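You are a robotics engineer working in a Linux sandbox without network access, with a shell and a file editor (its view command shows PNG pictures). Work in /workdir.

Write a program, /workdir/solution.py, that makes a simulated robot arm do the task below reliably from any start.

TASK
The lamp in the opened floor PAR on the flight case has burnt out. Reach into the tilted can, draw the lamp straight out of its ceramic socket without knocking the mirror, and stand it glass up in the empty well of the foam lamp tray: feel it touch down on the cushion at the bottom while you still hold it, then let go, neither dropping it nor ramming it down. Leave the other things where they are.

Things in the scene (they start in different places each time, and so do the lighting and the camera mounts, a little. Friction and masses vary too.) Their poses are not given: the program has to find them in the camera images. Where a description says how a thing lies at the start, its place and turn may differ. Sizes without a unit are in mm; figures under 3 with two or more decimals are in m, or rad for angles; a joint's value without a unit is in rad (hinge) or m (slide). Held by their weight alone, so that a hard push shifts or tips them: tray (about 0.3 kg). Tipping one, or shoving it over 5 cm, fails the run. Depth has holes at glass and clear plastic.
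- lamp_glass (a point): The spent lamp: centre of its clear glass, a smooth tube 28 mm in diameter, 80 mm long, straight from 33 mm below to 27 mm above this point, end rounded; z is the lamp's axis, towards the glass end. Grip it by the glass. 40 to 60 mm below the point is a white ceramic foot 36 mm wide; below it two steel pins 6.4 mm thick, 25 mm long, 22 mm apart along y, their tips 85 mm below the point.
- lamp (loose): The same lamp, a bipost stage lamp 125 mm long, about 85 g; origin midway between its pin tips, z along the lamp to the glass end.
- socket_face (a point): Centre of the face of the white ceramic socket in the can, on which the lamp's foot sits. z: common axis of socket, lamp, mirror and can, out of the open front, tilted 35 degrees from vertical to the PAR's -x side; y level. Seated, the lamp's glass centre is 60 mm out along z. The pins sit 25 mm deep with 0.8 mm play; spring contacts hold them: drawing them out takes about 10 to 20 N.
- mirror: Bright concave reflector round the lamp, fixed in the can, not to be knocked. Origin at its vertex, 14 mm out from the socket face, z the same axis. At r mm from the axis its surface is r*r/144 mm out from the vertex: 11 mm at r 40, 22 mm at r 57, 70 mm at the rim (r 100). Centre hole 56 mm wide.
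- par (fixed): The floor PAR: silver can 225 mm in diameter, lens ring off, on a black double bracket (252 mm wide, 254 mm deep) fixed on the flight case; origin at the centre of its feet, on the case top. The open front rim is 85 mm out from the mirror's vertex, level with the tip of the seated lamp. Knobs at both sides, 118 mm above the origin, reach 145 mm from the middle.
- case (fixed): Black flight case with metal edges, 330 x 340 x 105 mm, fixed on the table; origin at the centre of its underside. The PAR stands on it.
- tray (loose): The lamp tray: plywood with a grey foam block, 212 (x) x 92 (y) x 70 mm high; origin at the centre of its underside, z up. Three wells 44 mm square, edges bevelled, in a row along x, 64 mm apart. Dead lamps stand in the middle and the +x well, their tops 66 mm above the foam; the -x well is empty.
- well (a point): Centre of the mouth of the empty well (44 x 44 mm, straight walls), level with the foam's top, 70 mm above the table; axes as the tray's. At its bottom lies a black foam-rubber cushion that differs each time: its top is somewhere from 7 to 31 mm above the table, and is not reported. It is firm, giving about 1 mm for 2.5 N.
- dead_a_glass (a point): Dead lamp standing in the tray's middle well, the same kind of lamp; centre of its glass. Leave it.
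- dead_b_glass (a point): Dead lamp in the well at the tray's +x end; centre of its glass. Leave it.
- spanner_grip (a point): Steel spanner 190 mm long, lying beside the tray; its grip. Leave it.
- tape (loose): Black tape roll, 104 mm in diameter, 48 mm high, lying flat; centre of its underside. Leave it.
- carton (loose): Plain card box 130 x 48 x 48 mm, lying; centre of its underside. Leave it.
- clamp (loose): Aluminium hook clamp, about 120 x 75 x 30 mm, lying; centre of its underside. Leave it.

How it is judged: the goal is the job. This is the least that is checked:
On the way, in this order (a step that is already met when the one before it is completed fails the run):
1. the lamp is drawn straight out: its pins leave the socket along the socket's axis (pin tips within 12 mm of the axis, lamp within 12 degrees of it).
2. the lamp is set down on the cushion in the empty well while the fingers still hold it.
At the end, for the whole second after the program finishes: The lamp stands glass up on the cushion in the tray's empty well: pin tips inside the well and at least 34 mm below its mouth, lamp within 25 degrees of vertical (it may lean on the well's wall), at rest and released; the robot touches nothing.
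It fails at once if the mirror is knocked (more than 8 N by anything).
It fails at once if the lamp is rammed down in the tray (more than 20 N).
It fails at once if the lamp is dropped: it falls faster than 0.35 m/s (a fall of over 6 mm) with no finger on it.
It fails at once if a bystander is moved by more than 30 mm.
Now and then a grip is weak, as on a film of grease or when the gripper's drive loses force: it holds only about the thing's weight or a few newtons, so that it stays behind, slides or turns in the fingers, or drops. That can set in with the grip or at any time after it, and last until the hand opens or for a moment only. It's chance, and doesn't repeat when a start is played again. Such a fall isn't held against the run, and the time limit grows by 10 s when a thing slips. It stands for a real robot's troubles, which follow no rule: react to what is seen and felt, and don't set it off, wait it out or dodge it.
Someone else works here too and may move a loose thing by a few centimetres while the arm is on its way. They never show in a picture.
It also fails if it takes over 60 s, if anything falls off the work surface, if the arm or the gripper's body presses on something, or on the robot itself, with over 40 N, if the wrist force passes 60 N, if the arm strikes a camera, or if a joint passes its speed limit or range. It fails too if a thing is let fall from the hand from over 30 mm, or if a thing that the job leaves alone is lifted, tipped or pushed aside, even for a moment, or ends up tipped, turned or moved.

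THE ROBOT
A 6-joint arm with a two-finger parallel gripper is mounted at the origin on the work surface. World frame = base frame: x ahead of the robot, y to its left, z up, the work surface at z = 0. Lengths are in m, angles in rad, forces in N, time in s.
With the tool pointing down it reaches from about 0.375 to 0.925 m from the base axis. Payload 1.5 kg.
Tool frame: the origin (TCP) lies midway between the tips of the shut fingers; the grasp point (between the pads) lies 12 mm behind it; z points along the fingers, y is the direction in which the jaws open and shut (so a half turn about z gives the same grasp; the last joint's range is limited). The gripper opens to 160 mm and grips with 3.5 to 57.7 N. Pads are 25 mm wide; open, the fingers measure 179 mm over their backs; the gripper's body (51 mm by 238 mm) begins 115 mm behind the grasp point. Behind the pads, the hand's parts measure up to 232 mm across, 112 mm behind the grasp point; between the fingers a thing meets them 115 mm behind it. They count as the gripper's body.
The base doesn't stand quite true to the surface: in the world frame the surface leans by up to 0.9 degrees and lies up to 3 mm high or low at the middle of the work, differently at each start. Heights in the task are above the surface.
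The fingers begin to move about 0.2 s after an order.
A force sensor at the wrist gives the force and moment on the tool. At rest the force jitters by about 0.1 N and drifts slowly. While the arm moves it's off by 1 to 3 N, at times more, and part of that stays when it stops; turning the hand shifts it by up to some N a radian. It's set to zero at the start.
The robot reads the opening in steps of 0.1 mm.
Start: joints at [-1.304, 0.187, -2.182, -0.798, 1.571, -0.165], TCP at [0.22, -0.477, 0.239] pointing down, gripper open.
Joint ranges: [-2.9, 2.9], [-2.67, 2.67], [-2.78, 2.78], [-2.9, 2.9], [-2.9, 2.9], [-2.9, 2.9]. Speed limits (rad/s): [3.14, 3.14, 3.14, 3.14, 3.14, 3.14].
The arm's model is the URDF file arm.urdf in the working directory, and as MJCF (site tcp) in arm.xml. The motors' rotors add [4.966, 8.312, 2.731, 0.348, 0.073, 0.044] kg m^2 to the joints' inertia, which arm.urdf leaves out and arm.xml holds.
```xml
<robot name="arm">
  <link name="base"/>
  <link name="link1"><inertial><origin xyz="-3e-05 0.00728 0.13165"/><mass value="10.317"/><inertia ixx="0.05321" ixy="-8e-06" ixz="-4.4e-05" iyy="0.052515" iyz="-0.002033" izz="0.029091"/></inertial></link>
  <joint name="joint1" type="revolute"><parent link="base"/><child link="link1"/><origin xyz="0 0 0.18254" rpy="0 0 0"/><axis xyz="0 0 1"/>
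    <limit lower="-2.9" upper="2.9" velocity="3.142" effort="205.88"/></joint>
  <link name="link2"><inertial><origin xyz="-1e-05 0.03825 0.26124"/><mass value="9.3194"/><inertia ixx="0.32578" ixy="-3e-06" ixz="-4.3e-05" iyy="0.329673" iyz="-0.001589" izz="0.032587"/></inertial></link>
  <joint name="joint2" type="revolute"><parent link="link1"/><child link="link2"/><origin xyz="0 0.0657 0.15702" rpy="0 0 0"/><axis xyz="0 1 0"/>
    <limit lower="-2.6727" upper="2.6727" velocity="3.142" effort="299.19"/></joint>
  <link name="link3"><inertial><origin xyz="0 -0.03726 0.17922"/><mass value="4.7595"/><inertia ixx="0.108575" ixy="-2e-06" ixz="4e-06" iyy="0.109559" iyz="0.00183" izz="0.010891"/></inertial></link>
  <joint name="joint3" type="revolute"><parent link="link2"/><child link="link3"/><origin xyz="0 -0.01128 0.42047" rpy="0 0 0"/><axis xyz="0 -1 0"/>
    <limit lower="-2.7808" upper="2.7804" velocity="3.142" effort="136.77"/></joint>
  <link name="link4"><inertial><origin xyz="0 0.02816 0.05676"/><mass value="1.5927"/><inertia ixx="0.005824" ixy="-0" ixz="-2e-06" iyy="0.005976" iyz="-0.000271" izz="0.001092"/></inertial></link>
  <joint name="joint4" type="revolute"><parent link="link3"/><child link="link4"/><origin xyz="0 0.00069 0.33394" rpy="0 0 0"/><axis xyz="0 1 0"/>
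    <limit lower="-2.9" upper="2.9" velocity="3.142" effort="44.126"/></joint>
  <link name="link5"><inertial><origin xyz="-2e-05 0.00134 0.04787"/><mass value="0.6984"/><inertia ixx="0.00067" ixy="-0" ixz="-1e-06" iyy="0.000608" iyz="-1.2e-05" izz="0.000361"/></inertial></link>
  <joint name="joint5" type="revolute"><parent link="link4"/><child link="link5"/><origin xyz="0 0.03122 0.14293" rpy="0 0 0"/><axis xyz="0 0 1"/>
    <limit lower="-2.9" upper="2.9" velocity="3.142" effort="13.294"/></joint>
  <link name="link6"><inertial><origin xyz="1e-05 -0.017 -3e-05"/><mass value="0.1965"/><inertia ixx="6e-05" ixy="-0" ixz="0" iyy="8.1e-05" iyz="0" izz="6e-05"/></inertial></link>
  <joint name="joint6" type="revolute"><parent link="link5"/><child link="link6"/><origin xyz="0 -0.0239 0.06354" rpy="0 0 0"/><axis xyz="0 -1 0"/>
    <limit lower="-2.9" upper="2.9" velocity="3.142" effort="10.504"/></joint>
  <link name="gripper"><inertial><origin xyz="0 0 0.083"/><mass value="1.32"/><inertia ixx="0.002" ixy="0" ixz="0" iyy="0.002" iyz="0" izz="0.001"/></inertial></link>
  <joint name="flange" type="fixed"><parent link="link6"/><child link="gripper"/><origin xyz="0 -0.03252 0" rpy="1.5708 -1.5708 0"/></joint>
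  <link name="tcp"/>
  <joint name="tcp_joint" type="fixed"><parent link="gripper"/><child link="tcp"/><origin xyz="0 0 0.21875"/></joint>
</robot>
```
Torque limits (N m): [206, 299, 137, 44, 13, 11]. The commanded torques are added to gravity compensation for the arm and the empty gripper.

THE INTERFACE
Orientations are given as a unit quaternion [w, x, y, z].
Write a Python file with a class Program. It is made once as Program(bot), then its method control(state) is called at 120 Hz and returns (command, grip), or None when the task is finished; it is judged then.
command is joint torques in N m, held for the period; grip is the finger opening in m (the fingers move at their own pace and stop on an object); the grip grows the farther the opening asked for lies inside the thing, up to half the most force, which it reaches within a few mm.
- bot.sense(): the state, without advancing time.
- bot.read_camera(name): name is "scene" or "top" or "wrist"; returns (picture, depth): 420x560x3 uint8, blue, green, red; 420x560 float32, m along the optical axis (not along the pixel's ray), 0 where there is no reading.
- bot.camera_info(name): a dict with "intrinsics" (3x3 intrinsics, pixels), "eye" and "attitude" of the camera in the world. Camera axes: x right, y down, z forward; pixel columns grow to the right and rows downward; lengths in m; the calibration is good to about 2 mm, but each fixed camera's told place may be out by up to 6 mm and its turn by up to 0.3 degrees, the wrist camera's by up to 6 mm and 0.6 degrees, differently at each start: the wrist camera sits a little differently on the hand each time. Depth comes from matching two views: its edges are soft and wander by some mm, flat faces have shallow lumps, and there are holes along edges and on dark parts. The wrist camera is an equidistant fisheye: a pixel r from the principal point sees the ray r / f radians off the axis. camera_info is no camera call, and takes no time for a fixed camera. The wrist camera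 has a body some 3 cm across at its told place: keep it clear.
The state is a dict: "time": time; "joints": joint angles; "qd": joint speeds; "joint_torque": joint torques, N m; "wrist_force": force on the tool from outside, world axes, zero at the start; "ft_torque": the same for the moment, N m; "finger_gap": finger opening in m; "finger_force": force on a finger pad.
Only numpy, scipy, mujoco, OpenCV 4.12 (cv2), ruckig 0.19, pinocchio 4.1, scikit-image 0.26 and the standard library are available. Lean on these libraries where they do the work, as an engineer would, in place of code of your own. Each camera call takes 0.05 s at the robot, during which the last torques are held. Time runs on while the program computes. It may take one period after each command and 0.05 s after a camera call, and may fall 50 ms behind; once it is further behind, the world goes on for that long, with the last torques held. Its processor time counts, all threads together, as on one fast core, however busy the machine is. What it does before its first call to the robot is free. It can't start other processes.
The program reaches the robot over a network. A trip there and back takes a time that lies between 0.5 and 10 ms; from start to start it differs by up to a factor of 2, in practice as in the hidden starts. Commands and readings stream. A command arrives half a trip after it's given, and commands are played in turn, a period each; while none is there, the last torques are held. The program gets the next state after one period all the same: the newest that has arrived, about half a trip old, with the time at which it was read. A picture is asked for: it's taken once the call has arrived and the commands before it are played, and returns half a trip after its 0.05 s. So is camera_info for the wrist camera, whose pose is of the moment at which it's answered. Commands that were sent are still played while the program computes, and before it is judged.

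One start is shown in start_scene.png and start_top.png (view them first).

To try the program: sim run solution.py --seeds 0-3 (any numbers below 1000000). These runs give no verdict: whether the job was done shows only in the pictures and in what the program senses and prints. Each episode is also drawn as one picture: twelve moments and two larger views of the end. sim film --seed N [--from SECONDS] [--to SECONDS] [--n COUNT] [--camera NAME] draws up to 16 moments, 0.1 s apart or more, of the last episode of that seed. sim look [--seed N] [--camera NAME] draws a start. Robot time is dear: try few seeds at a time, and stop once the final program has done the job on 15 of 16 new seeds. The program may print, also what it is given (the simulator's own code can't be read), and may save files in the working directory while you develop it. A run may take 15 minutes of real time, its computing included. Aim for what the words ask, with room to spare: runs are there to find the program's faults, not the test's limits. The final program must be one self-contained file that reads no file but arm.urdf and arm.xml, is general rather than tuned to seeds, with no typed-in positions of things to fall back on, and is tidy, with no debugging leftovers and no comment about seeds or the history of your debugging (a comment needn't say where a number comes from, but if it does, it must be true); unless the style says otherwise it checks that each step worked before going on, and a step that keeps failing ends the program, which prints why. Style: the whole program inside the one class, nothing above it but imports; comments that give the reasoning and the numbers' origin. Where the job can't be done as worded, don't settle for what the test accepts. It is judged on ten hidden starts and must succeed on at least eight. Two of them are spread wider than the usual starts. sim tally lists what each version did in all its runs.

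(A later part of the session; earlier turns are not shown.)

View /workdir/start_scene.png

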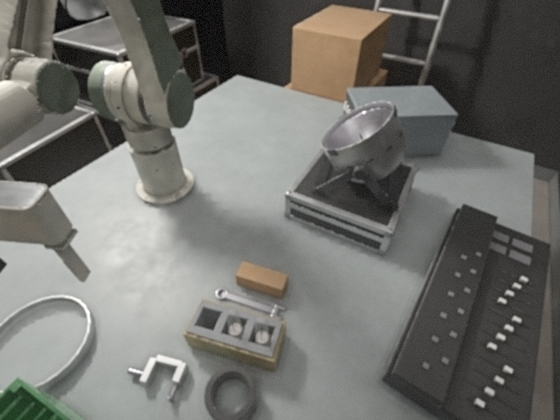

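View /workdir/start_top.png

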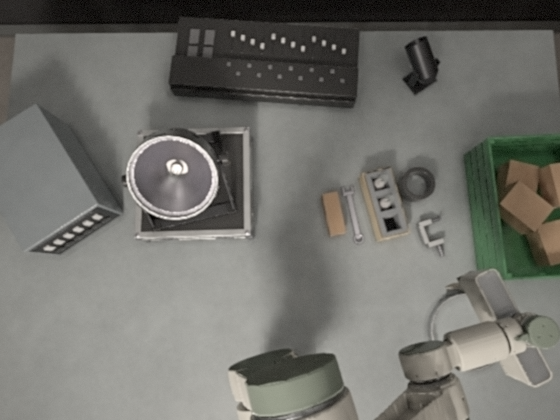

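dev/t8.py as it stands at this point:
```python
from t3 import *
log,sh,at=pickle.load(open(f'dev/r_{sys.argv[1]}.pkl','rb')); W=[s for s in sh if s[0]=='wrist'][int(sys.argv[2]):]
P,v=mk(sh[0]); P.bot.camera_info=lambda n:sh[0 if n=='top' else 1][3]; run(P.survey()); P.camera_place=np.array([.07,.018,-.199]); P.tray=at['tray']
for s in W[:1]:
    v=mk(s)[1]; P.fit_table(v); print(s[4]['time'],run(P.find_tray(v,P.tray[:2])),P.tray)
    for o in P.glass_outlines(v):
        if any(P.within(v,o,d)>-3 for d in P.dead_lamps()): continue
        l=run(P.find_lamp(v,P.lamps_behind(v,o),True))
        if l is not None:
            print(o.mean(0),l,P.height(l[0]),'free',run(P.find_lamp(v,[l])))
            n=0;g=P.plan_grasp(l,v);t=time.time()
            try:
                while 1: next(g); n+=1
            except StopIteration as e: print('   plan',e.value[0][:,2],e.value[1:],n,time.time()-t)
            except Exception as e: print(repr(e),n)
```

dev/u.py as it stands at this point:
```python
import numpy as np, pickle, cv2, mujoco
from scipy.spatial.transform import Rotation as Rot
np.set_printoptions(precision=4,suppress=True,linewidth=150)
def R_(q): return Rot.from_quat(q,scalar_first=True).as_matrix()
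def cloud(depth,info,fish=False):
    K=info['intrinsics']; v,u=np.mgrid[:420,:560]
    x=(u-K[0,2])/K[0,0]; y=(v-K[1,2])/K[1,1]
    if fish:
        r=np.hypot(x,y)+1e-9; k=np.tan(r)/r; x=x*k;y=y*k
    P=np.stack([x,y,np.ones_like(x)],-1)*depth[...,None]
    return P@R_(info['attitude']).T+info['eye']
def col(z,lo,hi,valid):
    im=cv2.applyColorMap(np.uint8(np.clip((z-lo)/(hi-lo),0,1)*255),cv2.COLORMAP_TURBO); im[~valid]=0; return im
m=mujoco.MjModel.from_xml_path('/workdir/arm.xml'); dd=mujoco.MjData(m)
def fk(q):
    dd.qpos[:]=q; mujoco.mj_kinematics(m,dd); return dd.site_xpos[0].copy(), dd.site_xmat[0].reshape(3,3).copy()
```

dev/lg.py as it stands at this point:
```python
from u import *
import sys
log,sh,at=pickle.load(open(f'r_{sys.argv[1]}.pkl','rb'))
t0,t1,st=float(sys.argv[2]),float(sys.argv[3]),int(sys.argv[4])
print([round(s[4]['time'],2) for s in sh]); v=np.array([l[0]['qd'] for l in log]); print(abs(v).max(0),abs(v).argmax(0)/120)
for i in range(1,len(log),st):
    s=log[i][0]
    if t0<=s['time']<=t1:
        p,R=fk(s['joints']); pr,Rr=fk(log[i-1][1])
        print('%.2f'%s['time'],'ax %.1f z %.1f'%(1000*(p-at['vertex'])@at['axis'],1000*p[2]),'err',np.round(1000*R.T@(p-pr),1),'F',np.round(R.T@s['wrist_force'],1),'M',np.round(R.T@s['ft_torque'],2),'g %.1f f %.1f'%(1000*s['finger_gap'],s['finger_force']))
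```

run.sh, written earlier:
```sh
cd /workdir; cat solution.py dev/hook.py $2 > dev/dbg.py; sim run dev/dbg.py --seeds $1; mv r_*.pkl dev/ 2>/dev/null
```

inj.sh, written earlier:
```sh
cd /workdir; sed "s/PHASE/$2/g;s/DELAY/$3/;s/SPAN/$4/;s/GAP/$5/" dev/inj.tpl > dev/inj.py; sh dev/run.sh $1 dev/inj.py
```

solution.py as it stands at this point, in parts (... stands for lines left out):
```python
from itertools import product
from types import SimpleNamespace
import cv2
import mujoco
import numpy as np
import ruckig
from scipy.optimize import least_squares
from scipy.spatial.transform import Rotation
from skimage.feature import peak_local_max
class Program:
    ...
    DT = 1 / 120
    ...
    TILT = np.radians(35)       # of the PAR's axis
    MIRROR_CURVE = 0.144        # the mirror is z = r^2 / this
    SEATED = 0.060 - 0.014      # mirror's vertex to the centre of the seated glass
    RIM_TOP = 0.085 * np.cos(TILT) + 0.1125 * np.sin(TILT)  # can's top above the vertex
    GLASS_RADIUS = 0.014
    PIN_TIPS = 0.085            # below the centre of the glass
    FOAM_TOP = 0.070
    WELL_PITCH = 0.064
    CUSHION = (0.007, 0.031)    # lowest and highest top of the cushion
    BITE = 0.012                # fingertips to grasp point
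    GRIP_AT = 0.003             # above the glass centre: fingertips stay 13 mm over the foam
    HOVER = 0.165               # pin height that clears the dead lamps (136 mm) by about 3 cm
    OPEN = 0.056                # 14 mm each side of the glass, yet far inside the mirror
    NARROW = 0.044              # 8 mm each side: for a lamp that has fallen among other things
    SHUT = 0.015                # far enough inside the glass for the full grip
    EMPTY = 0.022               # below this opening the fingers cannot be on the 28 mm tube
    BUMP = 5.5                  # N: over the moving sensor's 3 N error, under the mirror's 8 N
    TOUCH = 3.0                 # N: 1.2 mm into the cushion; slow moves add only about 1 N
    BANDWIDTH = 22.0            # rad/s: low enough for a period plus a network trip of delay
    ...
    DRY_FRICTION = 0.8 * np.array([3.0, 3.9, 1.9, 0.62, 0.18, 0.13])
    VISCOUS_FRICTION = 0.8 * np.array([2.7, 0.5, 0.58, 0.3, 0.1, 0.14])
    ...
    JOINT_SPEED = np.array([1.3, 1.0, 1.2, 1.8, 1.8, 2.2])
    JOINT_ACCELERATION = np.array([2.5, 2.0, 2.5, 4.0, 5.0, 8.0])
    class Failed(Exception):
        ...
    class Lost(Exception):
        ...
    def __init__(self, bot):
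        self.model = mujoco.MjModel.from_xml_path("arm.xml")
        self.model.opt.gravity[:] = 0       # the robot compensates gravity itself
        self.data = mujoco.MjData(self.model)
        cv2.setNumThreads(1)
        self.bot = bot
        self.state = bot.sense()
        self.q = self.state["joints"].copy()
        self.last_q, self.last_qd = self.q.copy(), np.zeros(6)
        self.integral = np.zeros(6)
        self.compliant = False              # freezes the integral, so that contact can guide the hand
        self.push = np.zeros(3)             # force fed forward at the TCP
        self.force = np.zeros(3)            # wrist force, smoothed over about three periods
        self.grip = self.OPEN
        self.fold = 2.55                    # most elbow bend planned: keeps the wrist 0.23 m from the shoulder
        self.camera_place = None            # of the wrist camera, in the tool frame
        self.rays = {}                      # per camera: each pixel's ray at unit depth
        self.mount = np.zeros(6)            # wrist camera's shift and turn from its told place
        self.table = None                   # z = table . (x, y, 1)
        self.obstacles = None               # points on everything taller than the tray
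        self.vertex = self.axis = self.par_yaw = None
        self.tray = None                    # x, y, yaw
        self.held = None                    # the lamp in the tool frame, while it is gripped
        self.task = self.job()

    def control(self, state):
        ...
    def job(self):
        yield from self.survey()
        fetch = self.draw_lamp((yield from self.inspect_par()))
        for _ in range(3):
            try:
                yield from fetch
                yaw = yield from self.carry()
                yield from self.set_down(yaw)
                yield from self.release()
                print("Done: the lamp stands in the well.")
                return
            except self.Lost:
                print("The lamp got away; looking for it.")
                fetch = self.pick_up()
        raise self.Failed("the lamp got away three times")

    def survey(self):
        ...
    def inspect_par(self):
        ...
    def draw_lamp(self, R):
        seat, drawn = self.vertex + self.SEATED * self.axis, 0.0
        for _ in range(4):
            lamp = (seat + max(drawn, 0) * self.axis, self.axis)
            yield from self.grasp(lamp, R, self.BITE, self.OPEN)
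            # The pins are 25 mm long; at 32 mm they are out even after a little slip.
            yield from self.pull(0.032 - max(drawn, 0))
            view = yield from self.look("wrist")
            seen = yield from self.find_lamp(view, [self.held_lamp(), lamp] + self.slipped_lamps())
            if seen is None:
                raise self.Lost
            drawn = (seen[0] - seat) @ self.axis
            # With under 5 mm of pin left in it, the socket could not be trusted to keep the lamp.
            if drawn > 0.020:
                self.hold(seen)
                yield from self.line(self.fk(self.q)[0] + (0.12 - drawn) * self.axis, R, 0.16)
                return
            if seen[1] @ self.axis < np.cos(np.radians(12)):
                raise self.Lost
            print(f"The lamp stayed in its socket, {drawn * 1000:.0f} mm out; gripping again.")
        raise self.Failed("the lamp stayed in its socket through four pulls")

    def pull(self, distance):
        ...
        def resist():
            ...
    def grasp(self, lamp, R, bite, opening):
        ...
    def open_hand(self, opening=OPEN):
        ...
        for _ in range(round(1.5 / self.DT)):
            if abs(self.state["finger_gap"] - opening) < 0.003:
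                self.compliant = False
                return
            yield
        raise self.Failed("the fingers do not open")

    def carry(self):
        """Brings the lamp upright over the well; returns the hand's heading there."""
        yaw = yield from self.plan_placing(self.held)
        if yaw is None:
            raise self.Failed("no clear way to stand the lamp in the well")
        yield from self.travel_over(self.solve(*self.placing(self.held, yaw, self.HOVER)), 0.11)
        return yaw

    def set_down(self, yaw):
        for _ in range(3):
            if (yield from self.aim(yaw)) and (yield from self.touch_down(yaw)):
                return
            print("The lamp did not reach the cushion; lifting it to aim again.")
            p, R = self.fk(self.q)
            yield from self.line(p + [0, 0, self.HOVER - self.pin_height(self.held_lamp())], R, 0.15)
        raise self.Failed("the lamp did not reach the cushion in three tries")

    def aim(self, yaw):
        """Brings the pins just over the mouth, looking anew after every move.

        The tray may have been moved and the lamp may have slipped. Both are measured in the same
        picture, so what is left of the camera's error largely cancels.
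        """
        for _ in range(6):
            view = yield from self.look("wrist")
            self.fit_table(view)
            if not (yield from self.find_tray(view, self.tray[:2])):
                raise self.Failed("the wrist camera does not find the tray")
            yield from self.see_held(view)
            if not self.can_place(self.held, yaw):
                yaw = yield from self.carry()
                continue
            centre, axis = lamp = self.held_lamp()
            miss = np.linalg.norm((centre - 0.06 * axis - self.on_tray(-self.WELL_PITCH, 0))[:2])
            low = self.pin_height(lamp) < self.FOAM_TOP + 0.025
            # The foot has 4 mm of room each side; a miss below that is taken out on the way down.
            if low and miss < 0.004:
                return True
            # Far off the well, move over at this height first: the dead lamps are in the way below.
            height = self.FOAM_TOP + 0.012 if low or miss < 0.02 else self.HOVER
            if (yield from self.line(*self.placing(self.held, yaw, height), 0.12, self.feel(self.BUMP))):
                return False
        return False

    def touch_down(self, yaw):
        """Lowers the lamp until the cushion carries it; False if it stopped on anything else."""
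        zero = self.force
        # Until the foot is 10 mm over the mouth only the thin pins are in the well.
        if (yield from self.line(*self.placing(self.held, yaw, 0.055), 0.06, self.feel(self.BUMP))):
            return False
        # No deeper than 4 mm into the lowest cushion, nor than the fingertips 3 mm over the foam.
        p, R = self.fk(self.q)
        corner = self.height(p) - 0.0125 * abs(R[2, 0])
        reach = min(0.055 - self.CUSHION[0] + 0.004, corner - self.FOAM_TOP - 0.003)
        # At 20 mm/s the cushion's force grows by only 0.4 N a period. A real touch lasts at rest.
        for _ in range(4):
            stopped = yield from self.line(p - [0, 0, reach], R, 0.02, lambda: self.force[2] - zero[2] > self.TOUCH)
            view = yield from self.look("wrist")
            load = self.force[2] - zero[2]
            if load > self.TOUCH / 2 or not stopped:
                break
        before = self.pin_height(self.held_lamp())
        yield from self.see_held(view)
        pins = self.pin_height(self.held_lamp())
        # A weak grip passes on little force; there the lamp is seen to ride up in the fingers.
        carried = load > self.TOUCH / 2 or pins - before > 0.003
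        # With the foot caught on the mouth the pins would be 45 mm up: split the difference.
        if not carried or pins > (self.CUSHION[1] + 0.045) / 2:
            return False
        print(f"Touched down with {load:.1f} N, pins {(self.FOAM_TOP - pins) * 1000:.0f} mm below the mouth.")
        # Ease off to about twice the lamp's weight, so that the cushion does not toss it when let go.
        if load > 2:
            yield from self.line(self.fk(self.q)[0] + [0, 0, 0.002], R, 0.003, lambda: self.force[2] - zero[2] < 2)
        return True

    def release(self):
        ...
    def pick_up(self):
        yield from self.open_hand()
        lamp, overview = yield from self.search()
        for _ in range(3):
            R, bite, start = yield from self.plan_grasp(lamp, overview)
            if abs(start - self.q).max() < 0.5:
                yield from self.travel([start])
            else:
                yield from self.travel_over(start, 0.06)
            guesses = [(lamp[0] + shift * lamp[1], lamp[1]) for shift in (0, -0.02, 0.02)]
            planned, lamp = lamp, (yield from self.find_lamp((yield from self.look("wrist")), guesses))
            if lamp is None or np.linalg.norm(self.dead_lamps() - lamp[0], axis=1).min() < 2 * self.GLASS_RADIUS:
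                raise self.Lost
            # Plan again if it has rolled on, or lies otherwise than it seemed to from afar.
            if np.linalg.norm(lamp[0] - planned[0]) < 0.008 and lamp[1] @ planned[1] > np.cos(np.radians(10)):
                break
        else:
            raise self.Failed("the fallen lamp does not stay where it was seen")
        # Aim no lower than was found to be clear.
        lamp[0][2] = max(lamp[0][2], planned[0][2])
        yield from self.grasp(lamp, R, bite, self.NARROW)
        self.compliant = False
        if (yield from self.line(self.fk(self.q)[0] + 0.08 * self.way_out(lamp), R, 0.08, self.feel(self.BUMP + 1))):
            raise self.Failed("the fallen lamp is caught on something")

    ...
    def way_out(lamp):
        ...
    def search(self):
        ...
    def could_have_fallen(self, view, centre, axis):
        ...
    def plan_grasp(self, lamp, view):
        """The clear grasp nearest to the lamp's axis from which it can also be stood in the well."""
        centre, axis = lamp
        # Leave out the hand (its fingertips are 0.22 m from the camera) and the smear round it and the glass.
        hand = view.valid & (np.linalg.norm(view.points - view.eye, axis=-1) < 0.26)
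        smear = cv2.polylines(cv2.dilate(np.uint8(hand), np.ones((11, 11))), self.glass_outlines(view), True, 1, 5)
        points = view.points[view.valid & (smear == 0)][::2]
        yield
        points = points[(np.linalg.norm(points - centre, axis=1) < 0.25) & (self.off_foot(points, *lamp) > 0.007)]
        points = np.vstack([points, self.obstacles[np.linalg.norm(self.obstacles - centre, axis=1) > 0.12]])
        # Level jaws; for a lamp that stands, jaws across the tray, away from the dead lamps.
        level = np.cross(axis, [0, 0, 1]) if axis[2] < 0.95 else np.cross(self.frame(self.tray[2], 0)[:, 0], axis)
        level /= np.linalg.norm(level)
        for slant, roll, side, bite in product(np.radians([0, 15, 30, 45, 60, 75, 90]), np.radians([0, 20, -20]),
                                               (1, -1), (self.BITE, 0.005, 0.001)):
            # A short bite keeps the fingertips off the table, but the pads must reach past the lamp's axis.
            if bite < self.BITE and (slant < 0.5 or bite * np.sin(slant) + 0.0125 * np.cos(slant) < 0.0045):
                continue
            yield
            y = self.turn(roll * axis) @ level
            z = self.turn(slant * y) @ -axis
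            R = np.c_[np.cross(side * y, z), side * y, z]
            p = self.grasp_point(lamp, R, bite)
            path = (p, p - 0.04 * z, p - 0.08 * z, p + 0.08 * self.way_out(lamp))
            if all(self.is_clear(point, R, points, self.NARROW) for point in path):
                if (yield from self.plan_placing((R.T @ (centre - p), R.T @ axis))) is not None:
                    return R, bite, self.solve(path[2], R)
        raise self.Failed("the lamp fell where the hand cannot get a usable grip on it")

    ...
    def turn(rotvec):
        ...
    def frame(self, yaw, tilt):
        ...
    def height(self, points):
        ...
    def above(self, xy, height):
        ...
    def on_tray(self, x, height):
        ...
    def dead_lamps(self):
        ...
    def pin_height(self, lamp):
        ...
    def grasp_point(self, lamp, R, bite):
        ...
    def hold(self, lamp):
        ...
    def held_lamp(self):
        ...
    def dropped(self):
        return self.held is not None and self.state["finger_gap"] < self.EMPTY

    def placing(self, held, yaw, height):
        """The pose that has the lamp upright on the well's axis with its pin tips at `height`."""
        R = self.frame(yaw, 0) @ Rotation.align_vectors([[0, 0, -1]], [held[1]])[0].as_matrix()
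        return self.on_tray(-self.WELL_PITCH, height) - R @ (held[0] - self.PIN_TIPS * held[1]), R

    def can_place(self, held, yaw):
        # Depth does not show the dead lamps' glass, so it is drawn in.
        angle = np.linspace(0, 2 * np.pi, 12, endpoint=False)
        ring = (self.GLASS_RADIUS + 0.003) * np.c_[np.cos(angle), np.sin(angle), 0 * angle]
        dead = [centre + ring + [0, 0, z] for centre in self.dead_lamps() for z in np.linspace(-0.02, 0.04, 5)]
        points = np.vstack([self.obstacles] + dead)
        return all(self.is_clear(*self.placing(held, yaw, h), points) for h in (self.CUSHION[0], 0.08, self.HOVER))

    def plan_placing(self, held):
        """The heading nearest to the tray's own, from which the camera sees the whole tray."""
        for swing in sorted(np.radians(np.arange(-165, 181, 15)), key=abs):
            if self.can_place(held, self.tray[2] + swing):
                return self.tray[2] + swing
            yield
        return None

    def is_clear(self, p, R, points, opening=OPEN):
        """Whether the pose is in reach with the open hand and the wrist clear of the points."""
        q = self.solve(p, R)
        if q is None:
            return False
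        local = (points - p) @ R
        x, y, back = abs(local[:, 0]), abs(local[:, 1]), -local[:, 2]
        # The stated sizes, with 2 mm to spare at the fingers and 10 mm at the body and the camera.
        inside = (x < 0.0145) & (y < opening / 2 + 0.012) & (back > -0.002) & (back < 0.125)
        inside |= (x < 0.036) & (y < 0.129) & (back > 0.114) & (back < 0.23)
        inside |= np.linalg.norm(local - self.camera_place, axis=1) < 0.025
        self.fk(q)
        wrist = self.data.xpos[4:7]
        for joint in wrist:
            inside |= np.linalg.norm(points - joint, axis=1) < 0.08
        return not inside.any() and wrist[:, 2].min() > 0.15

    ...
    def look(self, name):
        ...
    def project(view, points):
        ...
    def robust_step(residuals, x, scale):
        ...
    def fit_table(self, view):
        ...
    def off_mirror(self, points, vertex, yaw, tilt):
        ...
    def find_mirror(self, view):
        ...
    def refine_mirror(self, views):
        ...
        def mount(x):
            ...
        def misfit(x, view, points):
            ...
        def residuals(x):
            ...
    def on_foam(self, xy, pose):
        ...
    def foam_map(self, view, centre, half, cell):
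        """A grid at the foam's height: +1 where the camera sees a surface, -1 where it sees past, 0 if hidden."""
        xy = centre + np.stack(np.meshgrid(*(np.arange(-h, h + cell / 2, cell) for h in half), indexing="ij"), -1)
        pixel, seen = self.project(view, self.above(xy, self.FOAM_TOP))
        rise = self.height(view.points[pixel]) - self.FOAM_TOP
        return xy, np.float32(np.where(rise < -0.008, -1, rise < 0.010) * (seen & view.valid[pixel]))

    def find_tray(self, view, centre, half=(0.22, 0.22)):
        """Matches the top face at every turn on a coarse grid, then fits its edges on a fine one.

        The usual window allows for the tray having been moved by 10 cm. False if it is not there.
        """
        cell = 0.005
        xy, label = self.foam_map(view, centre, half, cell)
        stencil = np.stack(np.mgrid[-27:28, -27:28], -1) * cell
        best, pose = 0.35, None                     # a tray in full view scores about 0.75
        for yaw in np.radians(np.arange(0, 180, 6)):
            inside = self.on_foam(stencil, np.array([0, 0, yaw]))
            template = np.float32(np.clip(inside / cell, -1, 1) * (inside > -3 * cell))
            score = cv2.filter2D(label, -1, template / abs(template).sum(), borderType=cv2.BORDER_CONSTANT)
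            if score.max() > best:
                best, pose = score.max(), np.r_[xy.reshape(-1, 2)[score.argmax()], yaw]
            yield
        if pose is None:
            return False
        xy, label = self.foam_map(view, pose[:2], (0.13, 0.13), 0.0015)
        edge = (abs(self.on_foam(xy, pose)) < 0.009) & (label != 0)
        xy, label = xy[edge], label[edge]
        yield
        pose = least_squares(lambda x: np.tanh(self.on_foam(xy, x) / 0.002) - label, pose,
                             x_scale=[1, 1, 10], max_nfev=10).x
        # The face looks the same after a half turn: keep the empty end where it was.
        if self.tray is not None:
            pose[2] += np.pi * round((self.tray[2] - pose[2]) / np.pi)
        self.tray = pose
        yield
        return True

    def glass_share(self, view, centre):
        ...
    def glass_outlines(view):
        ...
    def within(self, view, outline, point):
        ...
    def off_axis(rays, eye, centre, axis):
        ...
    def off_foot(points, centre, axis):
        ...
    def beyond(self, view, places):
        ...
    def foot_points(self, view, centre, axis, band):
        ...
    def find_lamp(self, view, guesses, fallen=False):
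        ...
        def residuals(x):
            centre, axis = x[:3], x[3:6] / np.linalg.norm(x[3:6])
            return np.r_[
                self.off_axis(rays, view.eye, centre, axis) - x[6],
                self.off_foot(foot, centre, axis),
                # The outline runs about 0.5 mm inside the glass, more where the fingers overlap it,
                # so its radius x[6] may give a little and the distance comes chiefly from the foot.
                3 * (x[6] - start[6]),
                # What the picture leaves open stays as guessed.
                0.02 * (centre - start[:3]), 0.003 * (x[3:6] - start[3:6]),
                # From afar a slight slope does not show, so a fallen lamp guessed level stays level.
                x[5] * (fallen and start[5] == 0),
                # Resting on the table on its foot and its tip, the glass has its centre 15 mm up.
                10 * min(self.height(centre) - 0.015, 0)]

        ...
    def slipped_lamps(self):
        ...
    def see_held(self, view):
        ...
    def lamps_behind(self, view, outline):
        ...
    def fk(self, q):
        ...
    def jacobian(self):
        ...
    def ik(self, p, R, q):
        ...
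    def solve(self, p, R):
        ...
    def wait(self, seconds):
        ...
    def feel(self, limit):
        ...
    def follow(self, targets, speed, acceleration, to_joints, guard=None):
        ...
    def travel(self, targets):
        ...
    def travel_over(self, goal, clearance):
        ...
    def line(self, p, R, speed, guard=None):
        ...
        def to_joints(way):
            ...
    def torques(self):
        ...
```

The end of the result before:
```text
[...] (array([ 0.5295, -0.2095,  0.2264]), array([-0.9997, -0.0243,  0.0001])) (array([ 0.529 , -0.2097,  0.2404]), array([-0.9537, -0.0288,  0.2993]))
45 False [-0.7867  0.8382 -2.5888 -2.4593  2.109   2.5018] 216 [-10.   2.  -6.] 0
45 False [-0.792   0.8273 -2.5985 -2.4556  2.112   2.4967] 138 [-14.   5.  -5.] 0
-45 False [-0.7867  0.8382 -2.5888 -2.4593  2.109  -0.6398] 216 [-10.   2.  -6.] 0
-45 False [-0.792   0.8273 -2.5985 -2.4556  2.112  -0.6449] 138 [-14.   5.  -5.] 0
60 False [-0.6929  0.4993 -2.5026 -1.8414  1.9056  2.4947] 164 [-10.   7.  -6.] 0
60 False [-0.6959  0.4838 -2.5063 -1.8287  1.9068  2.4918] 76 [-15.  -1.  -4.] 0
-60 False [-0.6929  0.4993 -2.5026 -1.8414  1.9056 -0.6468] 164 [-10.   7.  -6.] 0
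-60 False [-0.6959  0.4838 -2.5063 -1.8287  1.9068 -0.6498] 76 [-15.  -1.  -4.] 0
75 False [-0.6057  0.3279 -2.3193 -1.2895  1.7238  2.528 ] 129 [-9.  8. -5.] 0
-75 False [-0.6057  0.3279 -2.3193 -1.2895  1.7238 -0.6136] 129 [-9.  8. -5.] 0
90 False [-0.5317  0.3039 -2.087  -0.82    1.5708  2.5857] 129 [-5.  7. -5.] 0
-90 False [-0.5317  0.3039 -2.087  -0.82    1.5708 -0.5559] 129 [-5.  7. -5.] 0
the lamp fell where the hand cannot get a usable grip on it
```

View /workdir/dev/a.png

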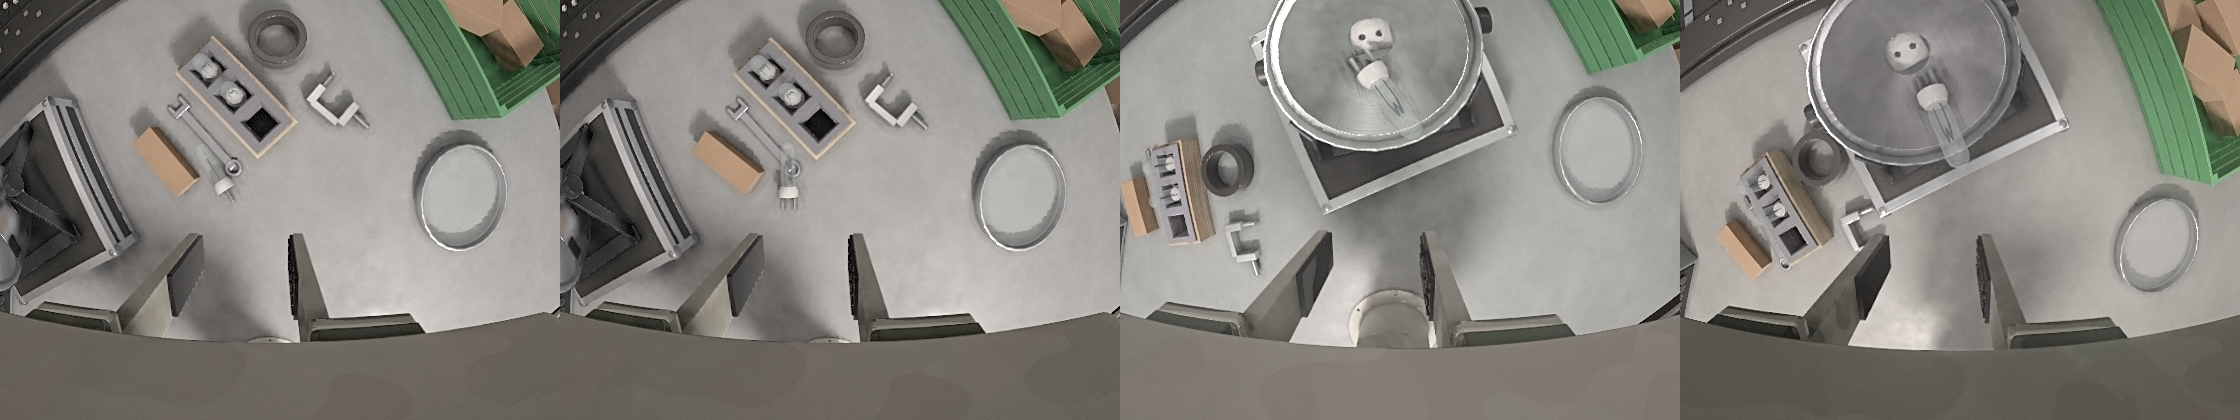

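```bash
cd /workdir; python3 - <<'E'
s=open('solution.py').read()
def rep(a,b):
    global s
    assert s.count(a)==1,(s.count(a),a); s=s.replace(a,b)
rep('''                # From afar a slight slope does not show, so a fallen lamp guessed level stays level.
                x[5] * (fallen and start[5] == 0),''','''                # From afar a slight slope does not show; lower than the can, a lying lamp is taken as level.
                x[5] * (fallen and start[5] == 0 and start[2] < 0.16),''')
rep('''    def is_clear(self, p, R, points, opening=OPEN):
        """Whether the pose is in reach with the open hand and the wrist clear of the points."""''','''    def is_clear(self, p, R, points, opening=OPEN, strays=0):
        """Whether the pose is in reach with the open hand and the wrist clear of all but `strays` points."""''')
rep("return not inside.any() and wrist[:, 2].min() > 0.15","return inside.sum() <= strays and wrist[:, 2].min() > 0.14     # and over the low things")
rep('''            if all(self.is_clear(point, R, points, self.NARROW) for point in path):''','''            # Depth noise puts a few points inside the margins; a real obstacle gives dozens.
            if all(self.is_clear(point, R, points, self.NARROW, strays=5) for point in path):''')
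open('solution.py','w').write(s)
E
cd dev; for k in k45905 m45905 k36336 k810 k64684; do python3 t8.py $k 3 | tail -2; done; sh inj.sh 10 carry 1.5 0.4 0.034;  sh inj.sh 14 pull 1.6 0.4 0.034; sh inj.sh 15 pull 1.9 0.04 0.029
```

```text
[208.6818 162.0341] (array([ 0.4707, -0.1439,  0.0172]), array([ 0.9987,  0.05  , -0.    ])) 0.018584303602105487 free (array([ 0.4706, -0.1437,  0.0163]), array([ 0.9984,  0.054 , -0.0188]))
   plan [-0.7062 -0.0354 -0.7071] (0.001, array([-0.297 ,  0.8557, -1.3805,  0.0893,  1.3279, -0.2504])) 36 0.11026453971862793
[227.5392 163.9216] (array([ 0.4519, -0.1766,  0.0209]), array([ 0.8641, -0.5034, -0.    ])) 0.022438111728459734 free (array([ 0.4515, -0.1758,  0.0175]), array([ 0.8671, -0.4928, -0.0726]))
   plan [-0.432   0.2517 -0.866 ] (0.012, array([-0.5451,  0.652 , -1.7761, -0.3338,  1.562 , -0.0152])) 52 0.13101911544799805
[268.3243 139.6757] (array([0.3609, 0.1783, 0.2194]), array([-0.9952,  0.0274,  0.0939])) 0.22576909009328228 free (array([0.3609, 0.1783, 0.2194]), array([-0.9951,  0.0273,  0.0947]))
Failed('the lamp fell where the hand cannot get a usable grip on it') 115
[276.875  107.6458] (array([ 0.3873, -0.2089,  0.228 ]), array([-0.9894, -0.1361,  0.0509])) 0.22239709509807182 free (array([ 0.3866, -0.2086,  0.2367]), array([-0.9609, -0.1238,  0.2475]))
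Failed('the lamp fell where the hand cannot get a usable grip on it') 91
[268.268  134.2092] (array([ 0.529 , -0.2097,  0.2408]), array([-0.9508, -0.0292,  0.3085])) 0.2357906804123466 free (array([ 0.529 , -0.2097,  0.2406]), array([-0.952 , -0.0291,  0.3047]))
   plan [ 0.4543  0.014  -0.8908] (0.012, array([-0.7284,  0.1102, -2.4646, -1.3585,  1.889 ,  2.4399])) 39 0.05516529083251953
seed 10: ran (23.42 s, 0.05 s of it while the program computed)
  peaks (forces smoothed over 0.04 s; joint_speed as a share of its limit): {'wrist_N': 6.51, 'joint_speed': 0.71}
  printed:
    0.47 tray True [ 0.5445 -0.2476  0.2389]
    5.43 par [0.6261 0.2377 0.2146] -0.051 [ 1.8918  4.1693  0.      0.2973 -0.499   0.    ]
    8.07 held [-0.1 -0.1 -8.9] [-0.  0.] gap 27.3 f 28.8
    9.48 held [-0.2 -0.8 -7.8] [-1.1  0.1] gap 27.3 f 28.8
    The lamp got away; looking for it.
    14.81 tray True [ 0.5454 -0.249   0.2405]
    14.88 found (array([ 0.4519, -0.1766,  0.0209]), array([ 0.8641, -0.5034, -0.    ]))
    15.31 plan [-0.432   0.2517 -0.866 ] (0.012, array([-0.5451,  0.652 , -1.7761, -0.3338,  1.562 , -0.0152]))
    The lamp got away; looking for it.
    19.52 tray True [ 0.5454 -0.248   0.2353]
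    19.58 found (array([ 0.4513, -0.1769,  0.0218]), array([ 0.8639, -0.5036,  0.    ]))
    20.02 plan [-0.432   0.2518 -0.866 ] (0.005, array([-0.5459,  0.6443, -1.7609, -0.3109,  1.5617, -0.0157]))
    The lamp got away; looking for it.
    Stopped: the lamp got away three times.
    log 45905 22.0667
seed 10 drawn, picture: /workdir/pics/film_30_10.png
1 run
seed 14: ran (24.07 s, 0.05 s of it while the program computed)
  peaks (forces smoothed over 0.04 s; joint_speed as a share of its limit): {'wrist_N': 7.65, 'joint_speed': 0.71}
  printed:
    0.47 tray True [0.5274 0.1548 0.1521]
    4.75 par [ 0.6427 -0.1993  0.2192] 0.148 [ 0.7197 -1.0115  0.      0.1523 -0.9526  0.    ]
    7.32 held [-0.2 -0.  -8.8] [-0.  0.] gap 27.3 f 28.9
    8.74 held [ 0.  -0.1 -7.8] [-0.3  0.3] gap 27.3 f 28.8
    The lamp got away; looking for it.
    12.40 tray True [0.5334 0.1448 0.1662]
    12.43 found (array([ 0.5442, -0.216 ,  0.2352]), array([-0.966, -0.165,  0.199]))
    12.77 plan [ 0.5444  0.093  -0.8337] (0.005, array([-0.8196,  0.1759, -2.4872, -1.4416,  2.0503,  2.239 ]))
    17.83 held [-2.1 -0.1 -2.9] [46.   0.8] gap 27.0 f 28.8
    22.72 tray False [0.5334 0.1448 0.1662]
    Stopped: the wrist camera does not find the tray.
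    log 64684 22.7167
seed 14 drawn, picture: /workdir/pics/film_31_14.png
1 run
seed 15: ran (21.8 s)
  peaks (forces smoothed over 0.04 s; joint_speed as a share of its limit): {'wrist_N': 6.67, 'joint_speed': 0.71}
  printed:
    0.47 tray True [ 0.6438 -0.2951  3.0236]
    5.47 par [0.6413 0.249  0.2194] -0.087 [-1.1719  5.579   0.     -0.324   0.4157  0.    ]
    8.11 held [-0.1 -0.  -8.9] [0. 0.] gap 27.3 f 28.8
    9.53 held [ 0.6 -1.  -7.8] [-0.3 -0.2] gap 27.3 f 28.8
    13.97 tray True [ 0.6437 -0.3007 -0.1096]
    14.00 held [-0.2 -1.1 -6.6] [ 0.3 -0.3] gap 27.3 f 28.9
    15.40 tray True [ 0.6442 -0.3013 -0.1123]
    15.43 held [ 0.3 -1.  -7.6] [ 0.3 -0.1] gap 27.3 f 28.9
    18.42 held [ 0.1 -0.9 -7.2] [ 1.2 -0.2] gap 27.3 f 28.9
    Touched down with 3.8 N, pins 55 mm below the mouth.
    Done: the lamp stands in the well.
    log 82387 20.5
seed 15 drawn, picture: /workdir/pics/film_32_15.png
1 run
```

```bash
cd /workdir/dev; cp r_45905.pkl r_n45905.pkl; cp r_64684.pkl r_n64684.pkl; python3 - <<'E'
from u import *
W=[]
for k,ii in ((45905,[4]),(64684,[4,5])):
    w=[s for s in pickle.load(open(f'r_{k}.pkl','rb'))[1] if s[0]=='wrist']; print([s[4]['time'] for s in w]); W+=[w[i] for i in ii]
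cv2.imwrite('a.png',np.vstack([np.hstack([s[1] for s in W]),np.hstack([col(cloud(s[2],s[3],True)[...,2],*r,s[2]>0) for s,r in zip(W,[(0,.1),(.15,.3),(0,.1)])])]))
E
python3 lg.py 64684 17.0 18.5 10
```

View /workdir/dev/a.png

```text
[3.9833, 5.25, 9.3917, 14.475, 16.9917, 19.1917, 21.9083]
[3.3, 4.5667, 8.6417, 12.075, 15.375, 22.4083]
[0.12, 0.47, 3.3, 4.57, 8.64, 12.07, 15.38, 22.41]
[1.2904 0.6279 1.1757 1.8124 0.7166 2.1988] [ 1.6083 21.55    2.55   14.3083 21.7417 12.8917]
17.07 ax 72.4 z 234.3 err [-0. -0.  0.] F [ 0.2  0.8 -0.1] M [-0.02  0.72  0.02] g 43.9 f 0.0
17.15 ax 69.3 z 231.7 err [0.2 0.1 0.3] F [-0.2  0.4  0.8] M [-0.01  0.73  0.01] g 43.9 f 0.0
17.23 ax 69.2 z 231.7 err [-0.1  0.  -0.1] F [0.2 0.7 0.2] M [-0.02  0.73  0.01] g 43.9 f 0.0
17.32 ax 69.1 z 231.6 err [-0.   0.1 -0. ] F [0.6 0.8 0.6] M [-0.02  0.74  0.02] g 43.9 f 0.0
17.40 ax 69.2 z 231.8 err [-0.2  0.  -0.1] F [-0.2  0.8  0.2] M [-0.01  0.7   0.01] g 43.9 f 0.0
17.48 ax 69.2 z 231.7 err [-0.1  0.1 -0. ] F [0.1 0.7 0.2] M [-0.03  0.73  0.01] g 43.9 f 0.0
17.57 ax 69.2 z 231.7 err [-0.1  0.  -0.1] F [-0.2  0.6  0.2] M [-0.02  0.71  0.02] g 41.7 f 0.0
17.65 ax 69.2 z 231.7 err [-0.1  0.1 -0.1] F [0.1 0.7 0.3] M [-0.01  0.71  0.  ] g 28.3 f 0.0
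17.73 ax 69.2 z 231.7 err [-0.1  0.1 -0.1] F [-0.   0.8  0.4] M [-0.02  0.71  0.01] g 27.0 f 28.8
17.82 ax 69.2 z 231.7 err [-0.1  0.1 -0.1] F [0.2 0.8 0.3] M [-0.02  0.7   0.01] g 27.0 f 28.8
17.90 ax 69.3 z 231.8 err [0.1 0.1 0.1] F [0.4 0.9 0.8] M [-0.01  0.72  0.01] g 27.0 f 28.8
17.98 ax 71.4 z 234.2 err [0.7 0.1 0.4] F [1.1 0.8 1.8] M [-0.01  0.92  0.01] g 27.0 f 28.8
18.07 ax 77.1 z 241.5 err [-0.4 -0.1 -0.4] F [-0.5 -0.   1. ] M [-0.02  0.79  0.01] g 27.0 f 28.8
18.15 ax 82.3 z 247.8 err [-0.1 -0.  -0.2] F [0.5 0.5 1.6] M [-0.03  0.85  0.01] g 27.0 f 28.8
18.23 ax 87.6 z 254.2 err [0.1 0.  0. ] F [0.4 0.5 1.2] M [-0.02  0.83  0.02] g 27.0 f 28.8
18.32 ax 93.1 z 260.9 err [ 0. -0. -0.] F [0.8 0.3 1.2] M [-0.02  0.83  0.01] g 27.0 f 28.8
18.40 ax 98.5 z 267.6 err [0.1 0.  0. ] F [0.5 0.4 1.7] M [-0.04  0.83  0.01] g 27.0 f 28.8
18.48 ax 103.9 z 274.3 err [ 0.  0. -0.] F [0.4 0.5 1.5] M [-0.03  0.84  0.02] g 27.0 f 28.8
```

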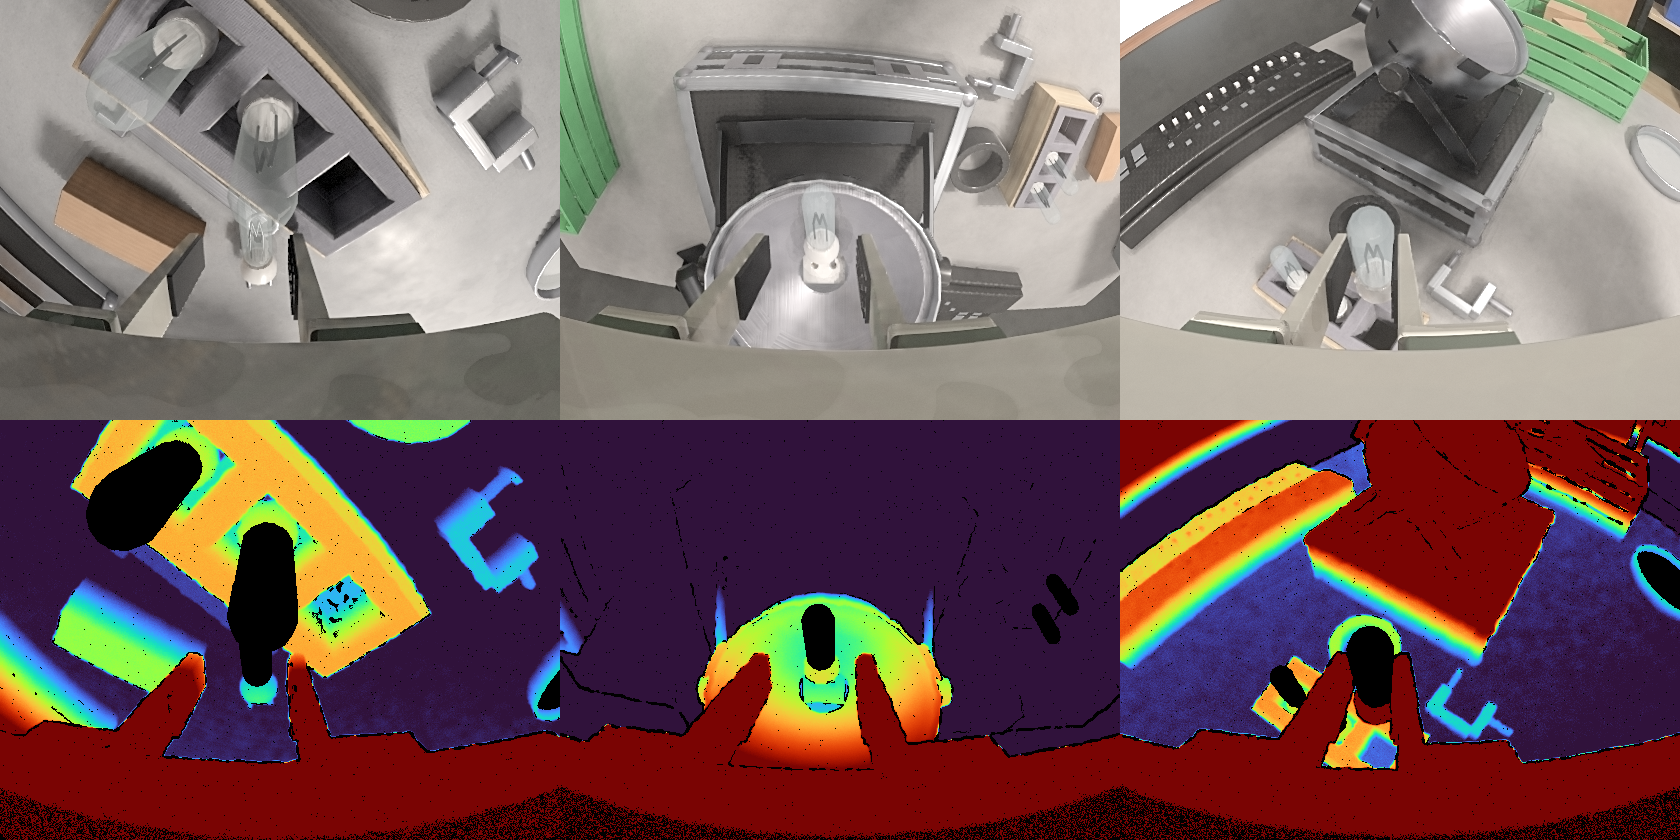

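```bash
cd /workdir; python3 - <<'E'
s=open('solution.py').read()
def rep(a,b):
    global s
    assert s.count(a)==1,(s.count(a),a); s=s.replace(a,b)
rep('''                yaw = yield from self.carry()
                yield from self.set_down(yaw)''','''                yield from self.carry()
                yield from self.set_down()''')
a=s.index("    def carry(self):"); b=s.index("            centre, axis = lamp = self.held_lamp()")
s=s[:a]+'''    def carry(self):
        """Brings the lamp over the well, with the tray in the wrist camera's view."""
        self.heading, self.tray_checked = None, False
        if np.radians(-32) < np.arcsin(self.held[1][0]) < np.radians(10):
            yield from self.hover()
            return
        # To hold this lamp upright the hand must slant so far that it cannot see the tray: look first.
        p = self.on_tray(-self.WELL_PITCH, self.HOVER + self.PIN_TIPS)
        lookout = self.solve(p, self.frame(self.tray[2], 0))
        if lookout is None:
            raise self.Failed("the tray is out of reach")
        yield from self.travel_over(lookout, 0.11)

    def hover(self):
        self.heading = yield from self.plan_placing(self.held)
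        if self.heading is None:
            raise self.Failed("no clear way to stand the lamp in the well")
        # The pins hang about 8 cm below the TCP, and so pass 3 cm over the can.
        yield from self.travel_over(self.solve(*self.placing(self.held, self.heading, self.HOVER)), 0.11)

    def set_down(self):
        for _ in range(3):
            if (yield from self.aim()) and (yield from self.touch_down()):
                return
            print("The lamp did not reach the cushion; lifting it to aim again.")
            p, R = self.fk(self.q)
            yield from self.line(p + [0, 0, self.HOVER - self.pin_height(self.held_lamp())], R, 0.15)
        raise self.Failed("the lamp did not reach the cushion in three tries")

    def aim(self):
        """Brings the pins just over the mouth, looking anew after every move.

        The tray may have been moved and the lamp may have slipped. Both are measured in the same
        picture, so what is left of the camera's error largely cancels.
        """
        for _ in range(6):
            view = yield from self.look("wrist")
            self.fit_table(view)
            # Once the tray has been seen from close by, only a good view of it may overrule that.
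            found = yield from self.find_tray(view, self.tray[:2], least=0.5 if self.tray_checked else 0.35)
            if not (found or self.tray_checked):
                raise self.Failed("the wrist camera does not find the tray")
            self.tray_checked = True
            yield from self.see_held(view)
            if self.heading is None or not self.can_place(self.held, self.heading):
                yield from self.hover()
                continue
'''+s[b:]
rep("self.placing(self.held, yaw, height), 0.12","self.placing(self.held, self.heading, height), 0.12")
rep("def touch_down(self, yaw):","def touch_down(self):")
rep("self.placing(self.held, yaw, 0.055)","self.placing(self.held, self.heading, 0.055)")
rep("half=(0.22, 0.22)):","half=(0.22, 0.22), least=0.35):")
rep("best, pose = 0.35, None                     #","best, pose = least, None                    #")
rep('''        self.held = None                    # the lamp''','''        self.tray_checked = False           # seen again since the lamp was last carried to it
        self.heading = None                 # of the hand, for setting the lamp down
        self.held = None                    # the lamp''')
a=s.index("    def can_place(self"); b=s.index("        return all(self.is_clear(*self.placing")
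s=s[:a]+'''    def dead_glass(self):
        """Points on the dead lamps' glass, which depth does not show, with 3 mm for their lean."""
        angle, z = np.meshgrid(np.linspace(0, 2 * np.pi, 36), np.linspace(-0.02, 0.04, 20))
        radius = self.GLASS_RADIUS + 0.003
        tube = np.c_[radius * np.cos(angle.ravel()), radius * np.sin(angle.ravel()), z.ravel()]
        return np.vstack([centre + tube for centre in self.dead_lamps()])

    def can_place(self, held, yaw):
        points = np.vstack([self.obstacles, self.dead_glass()])
'''+s[b:]
rep('''        points = np.vstack([points, self.obstacles[np.linalg.norm(self.obstacles - centre, axis=1) > 0.12]])
''','''        farther = self.obstacles[np.linalg.norm(self.obstacles - centre, axis=1) > 0.12]
        points = np.vstack([points, farther, self.dead_glass()])
''')
rep('''            planned, lamp = lamp, (yield from self.find_lamp((yield from self.look("wrist")), guesses))
''','''            view = yield from self.look("wrist")
            planned, lamp = lamp, (yield from self.find_lamp(view, guesses))
            # Other glass in the line of sight spoils the fit; then it is enough that nothing has moved.
            if lamp is None and self.glass_share(view, planned[0]) > 0.9:
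                lamp = planned if len(self.foot_points(view, *planned, 0.007)[0]) > 20 else None
''')
open('solution.py','w').write(s)
E
cat > dev/turn.py <<'E'
P1 = Program
class Program(P1):
    GRIP_AT = 0.018; lied = 0
    def inspect_par(s):
        yield from super().inspect_par(); return s.frame(s.par_yaw, s.TILT + 0.4)
    def hold(s, lamp):
        super().hold(lamp)
        if s.lied < 2: s.lied += 1; s.held = (np.array([0, 0, -.009]), np.array([0, 0, -1.]))
E
cd dev; sh inj.sh 10 carry 1.5 0.4 0.034;  sh inj.sh 14 pull 1.6 0.4 0.034; sh run.sh 15 dev/turn.py
```

```text
seed 10: ran (18.33 s)
  peaks (forces smoothed over 0.04 s; joint_speed as a share of its limit): {'wrist_N': 6.51, 'joint_speed': 0.71}
  printed:
    0.47 tray True [ 0.5445 -0.2476  0.2389]
    5.43 par [0.6261 0.2377 0.2146] -0.051 [ 1.8918  4.1693  0.      0.2973 -0.499   0.    ]
    8.07 held [-0.1 -0.1 -8.9] [-0.  0.] gap 27.3 f 28.8
    9.48 held [-0.2 -0.8 -7.8] [-1.1  0.1] gap 27.3 f 28.8
    The lamp got away; looking for it.
    14.81 tray True [ 0.5454 -0.249   0.2405]
    14.88 found (array([ 0.4519, -0.1766,  0.0209]), array([ 0.8641, -0.5034, -0.    ]))
    Stopped: the lamp fell where the hand cannot get a usable grip on it.
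    log 45905 17.0333
seed 10 drawn, picture: /workdir/pics/film_33_10.png
1 run
seed 14: ran (23.82 s, 0.07 s of it while the program computed)
  peaks (forces smoothed over 0.04 s; joint_speed as a share of its limit): {'wrist_N': 7.65, 'joint_speed': 0.71}
  printed:
    0.47 tray True [0.5274 0.1548 0.1521]
    4.75 par [ 0.6427 -0.1993  0.2192] 0.148 [ 0.7197 -1.0115  0.      0.1523 -0.9526  0.    ]
    7.32 held [-0.2 -0.  -8.8] [-0.  0.] gap 27.3 f 28.9
    8.74 held [ 0.  -0.1 -7.8] [-0.3  0.3] gap 27.3 f 28.8
    The lamp got away; looking for it.
    12.40 tray True [0.5334 0.1448 0.1662]
    12.43 found (array([ 0.5442, -0.216 ,  0.2352]), array([-0.966, -0.165,  0.199]))
    12.77 plan [ 0.5444  0.093  -0.8337] (0.005, array([-0.8196,  0.1759, -2.4872, -1.4416,  2.0503,  2.239 ]))
    17.83 held [-2.1 -0.1 -2.9] [46.   0.8] gap 27.0 f 28.8
    Traceback (most recent call last):
      File "/workdir/dev/dbg.py", line 943, in control
        r = super().control(st)
      File "/workdir/dev/dbg.py", line 93, in control
        next(self.task)
        ~~~~^^^^^^^^^^^
      File "/workdir/dev/dbg.py", line 110, in job
        yield from self.set_down()
      File "/workdir/dev/dbg.py", line 249, in set_down
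        if (yield from self.aim()) and (yield from self.touch_down()):
            ^^^^^^^^^^^^^^^^^^^^^
      File "/workdir/dev/dbg.py", line 266, in aim
        found = yield from self.find_tray(view, self.tray[:2], least=0.5 if self.tray_checked else 0.35)
                           ~~~~~~~~~~~~~~^^^^^^^^^^^^^^^^^^^^^^^^^^^^^^^^^^^^^^^^^^^^^^^^^^^^^^^^^^^^^^^
    TypeError: Program.find_tray() got an unexpected keyword argument 'least'
    
    log 64684 22.45
seed 14 drawn, picture: /workdir/pics/film_34_14.png
1 run
seed 15: stopped at 11.72 s: the force at the wrist passed 60 N (11.72 s, 0.05 s of it while the program computed)
  peaks (forces smoothed over 0.04 s; joint_speed as a share of its limit): {'wrist_N': 71.96, 'joint_speed': 0.71}
  printed:
    0.47 tray True [ 0.6438 -0.2951  3.0236]
    5.47 par [0.6413 0.249  0.2194] -0.087 [-1.1719  5.579   0.     -0.324   0.4157  0.    ]
    8.74 held [-7.1  0.   4.7] [22.9  0. ] gap 27.2 f 28.9
    The lamp got away; looking for it.
seed 15 drawn, picture: /workdir/pics/film_35_15.png
1 run
```

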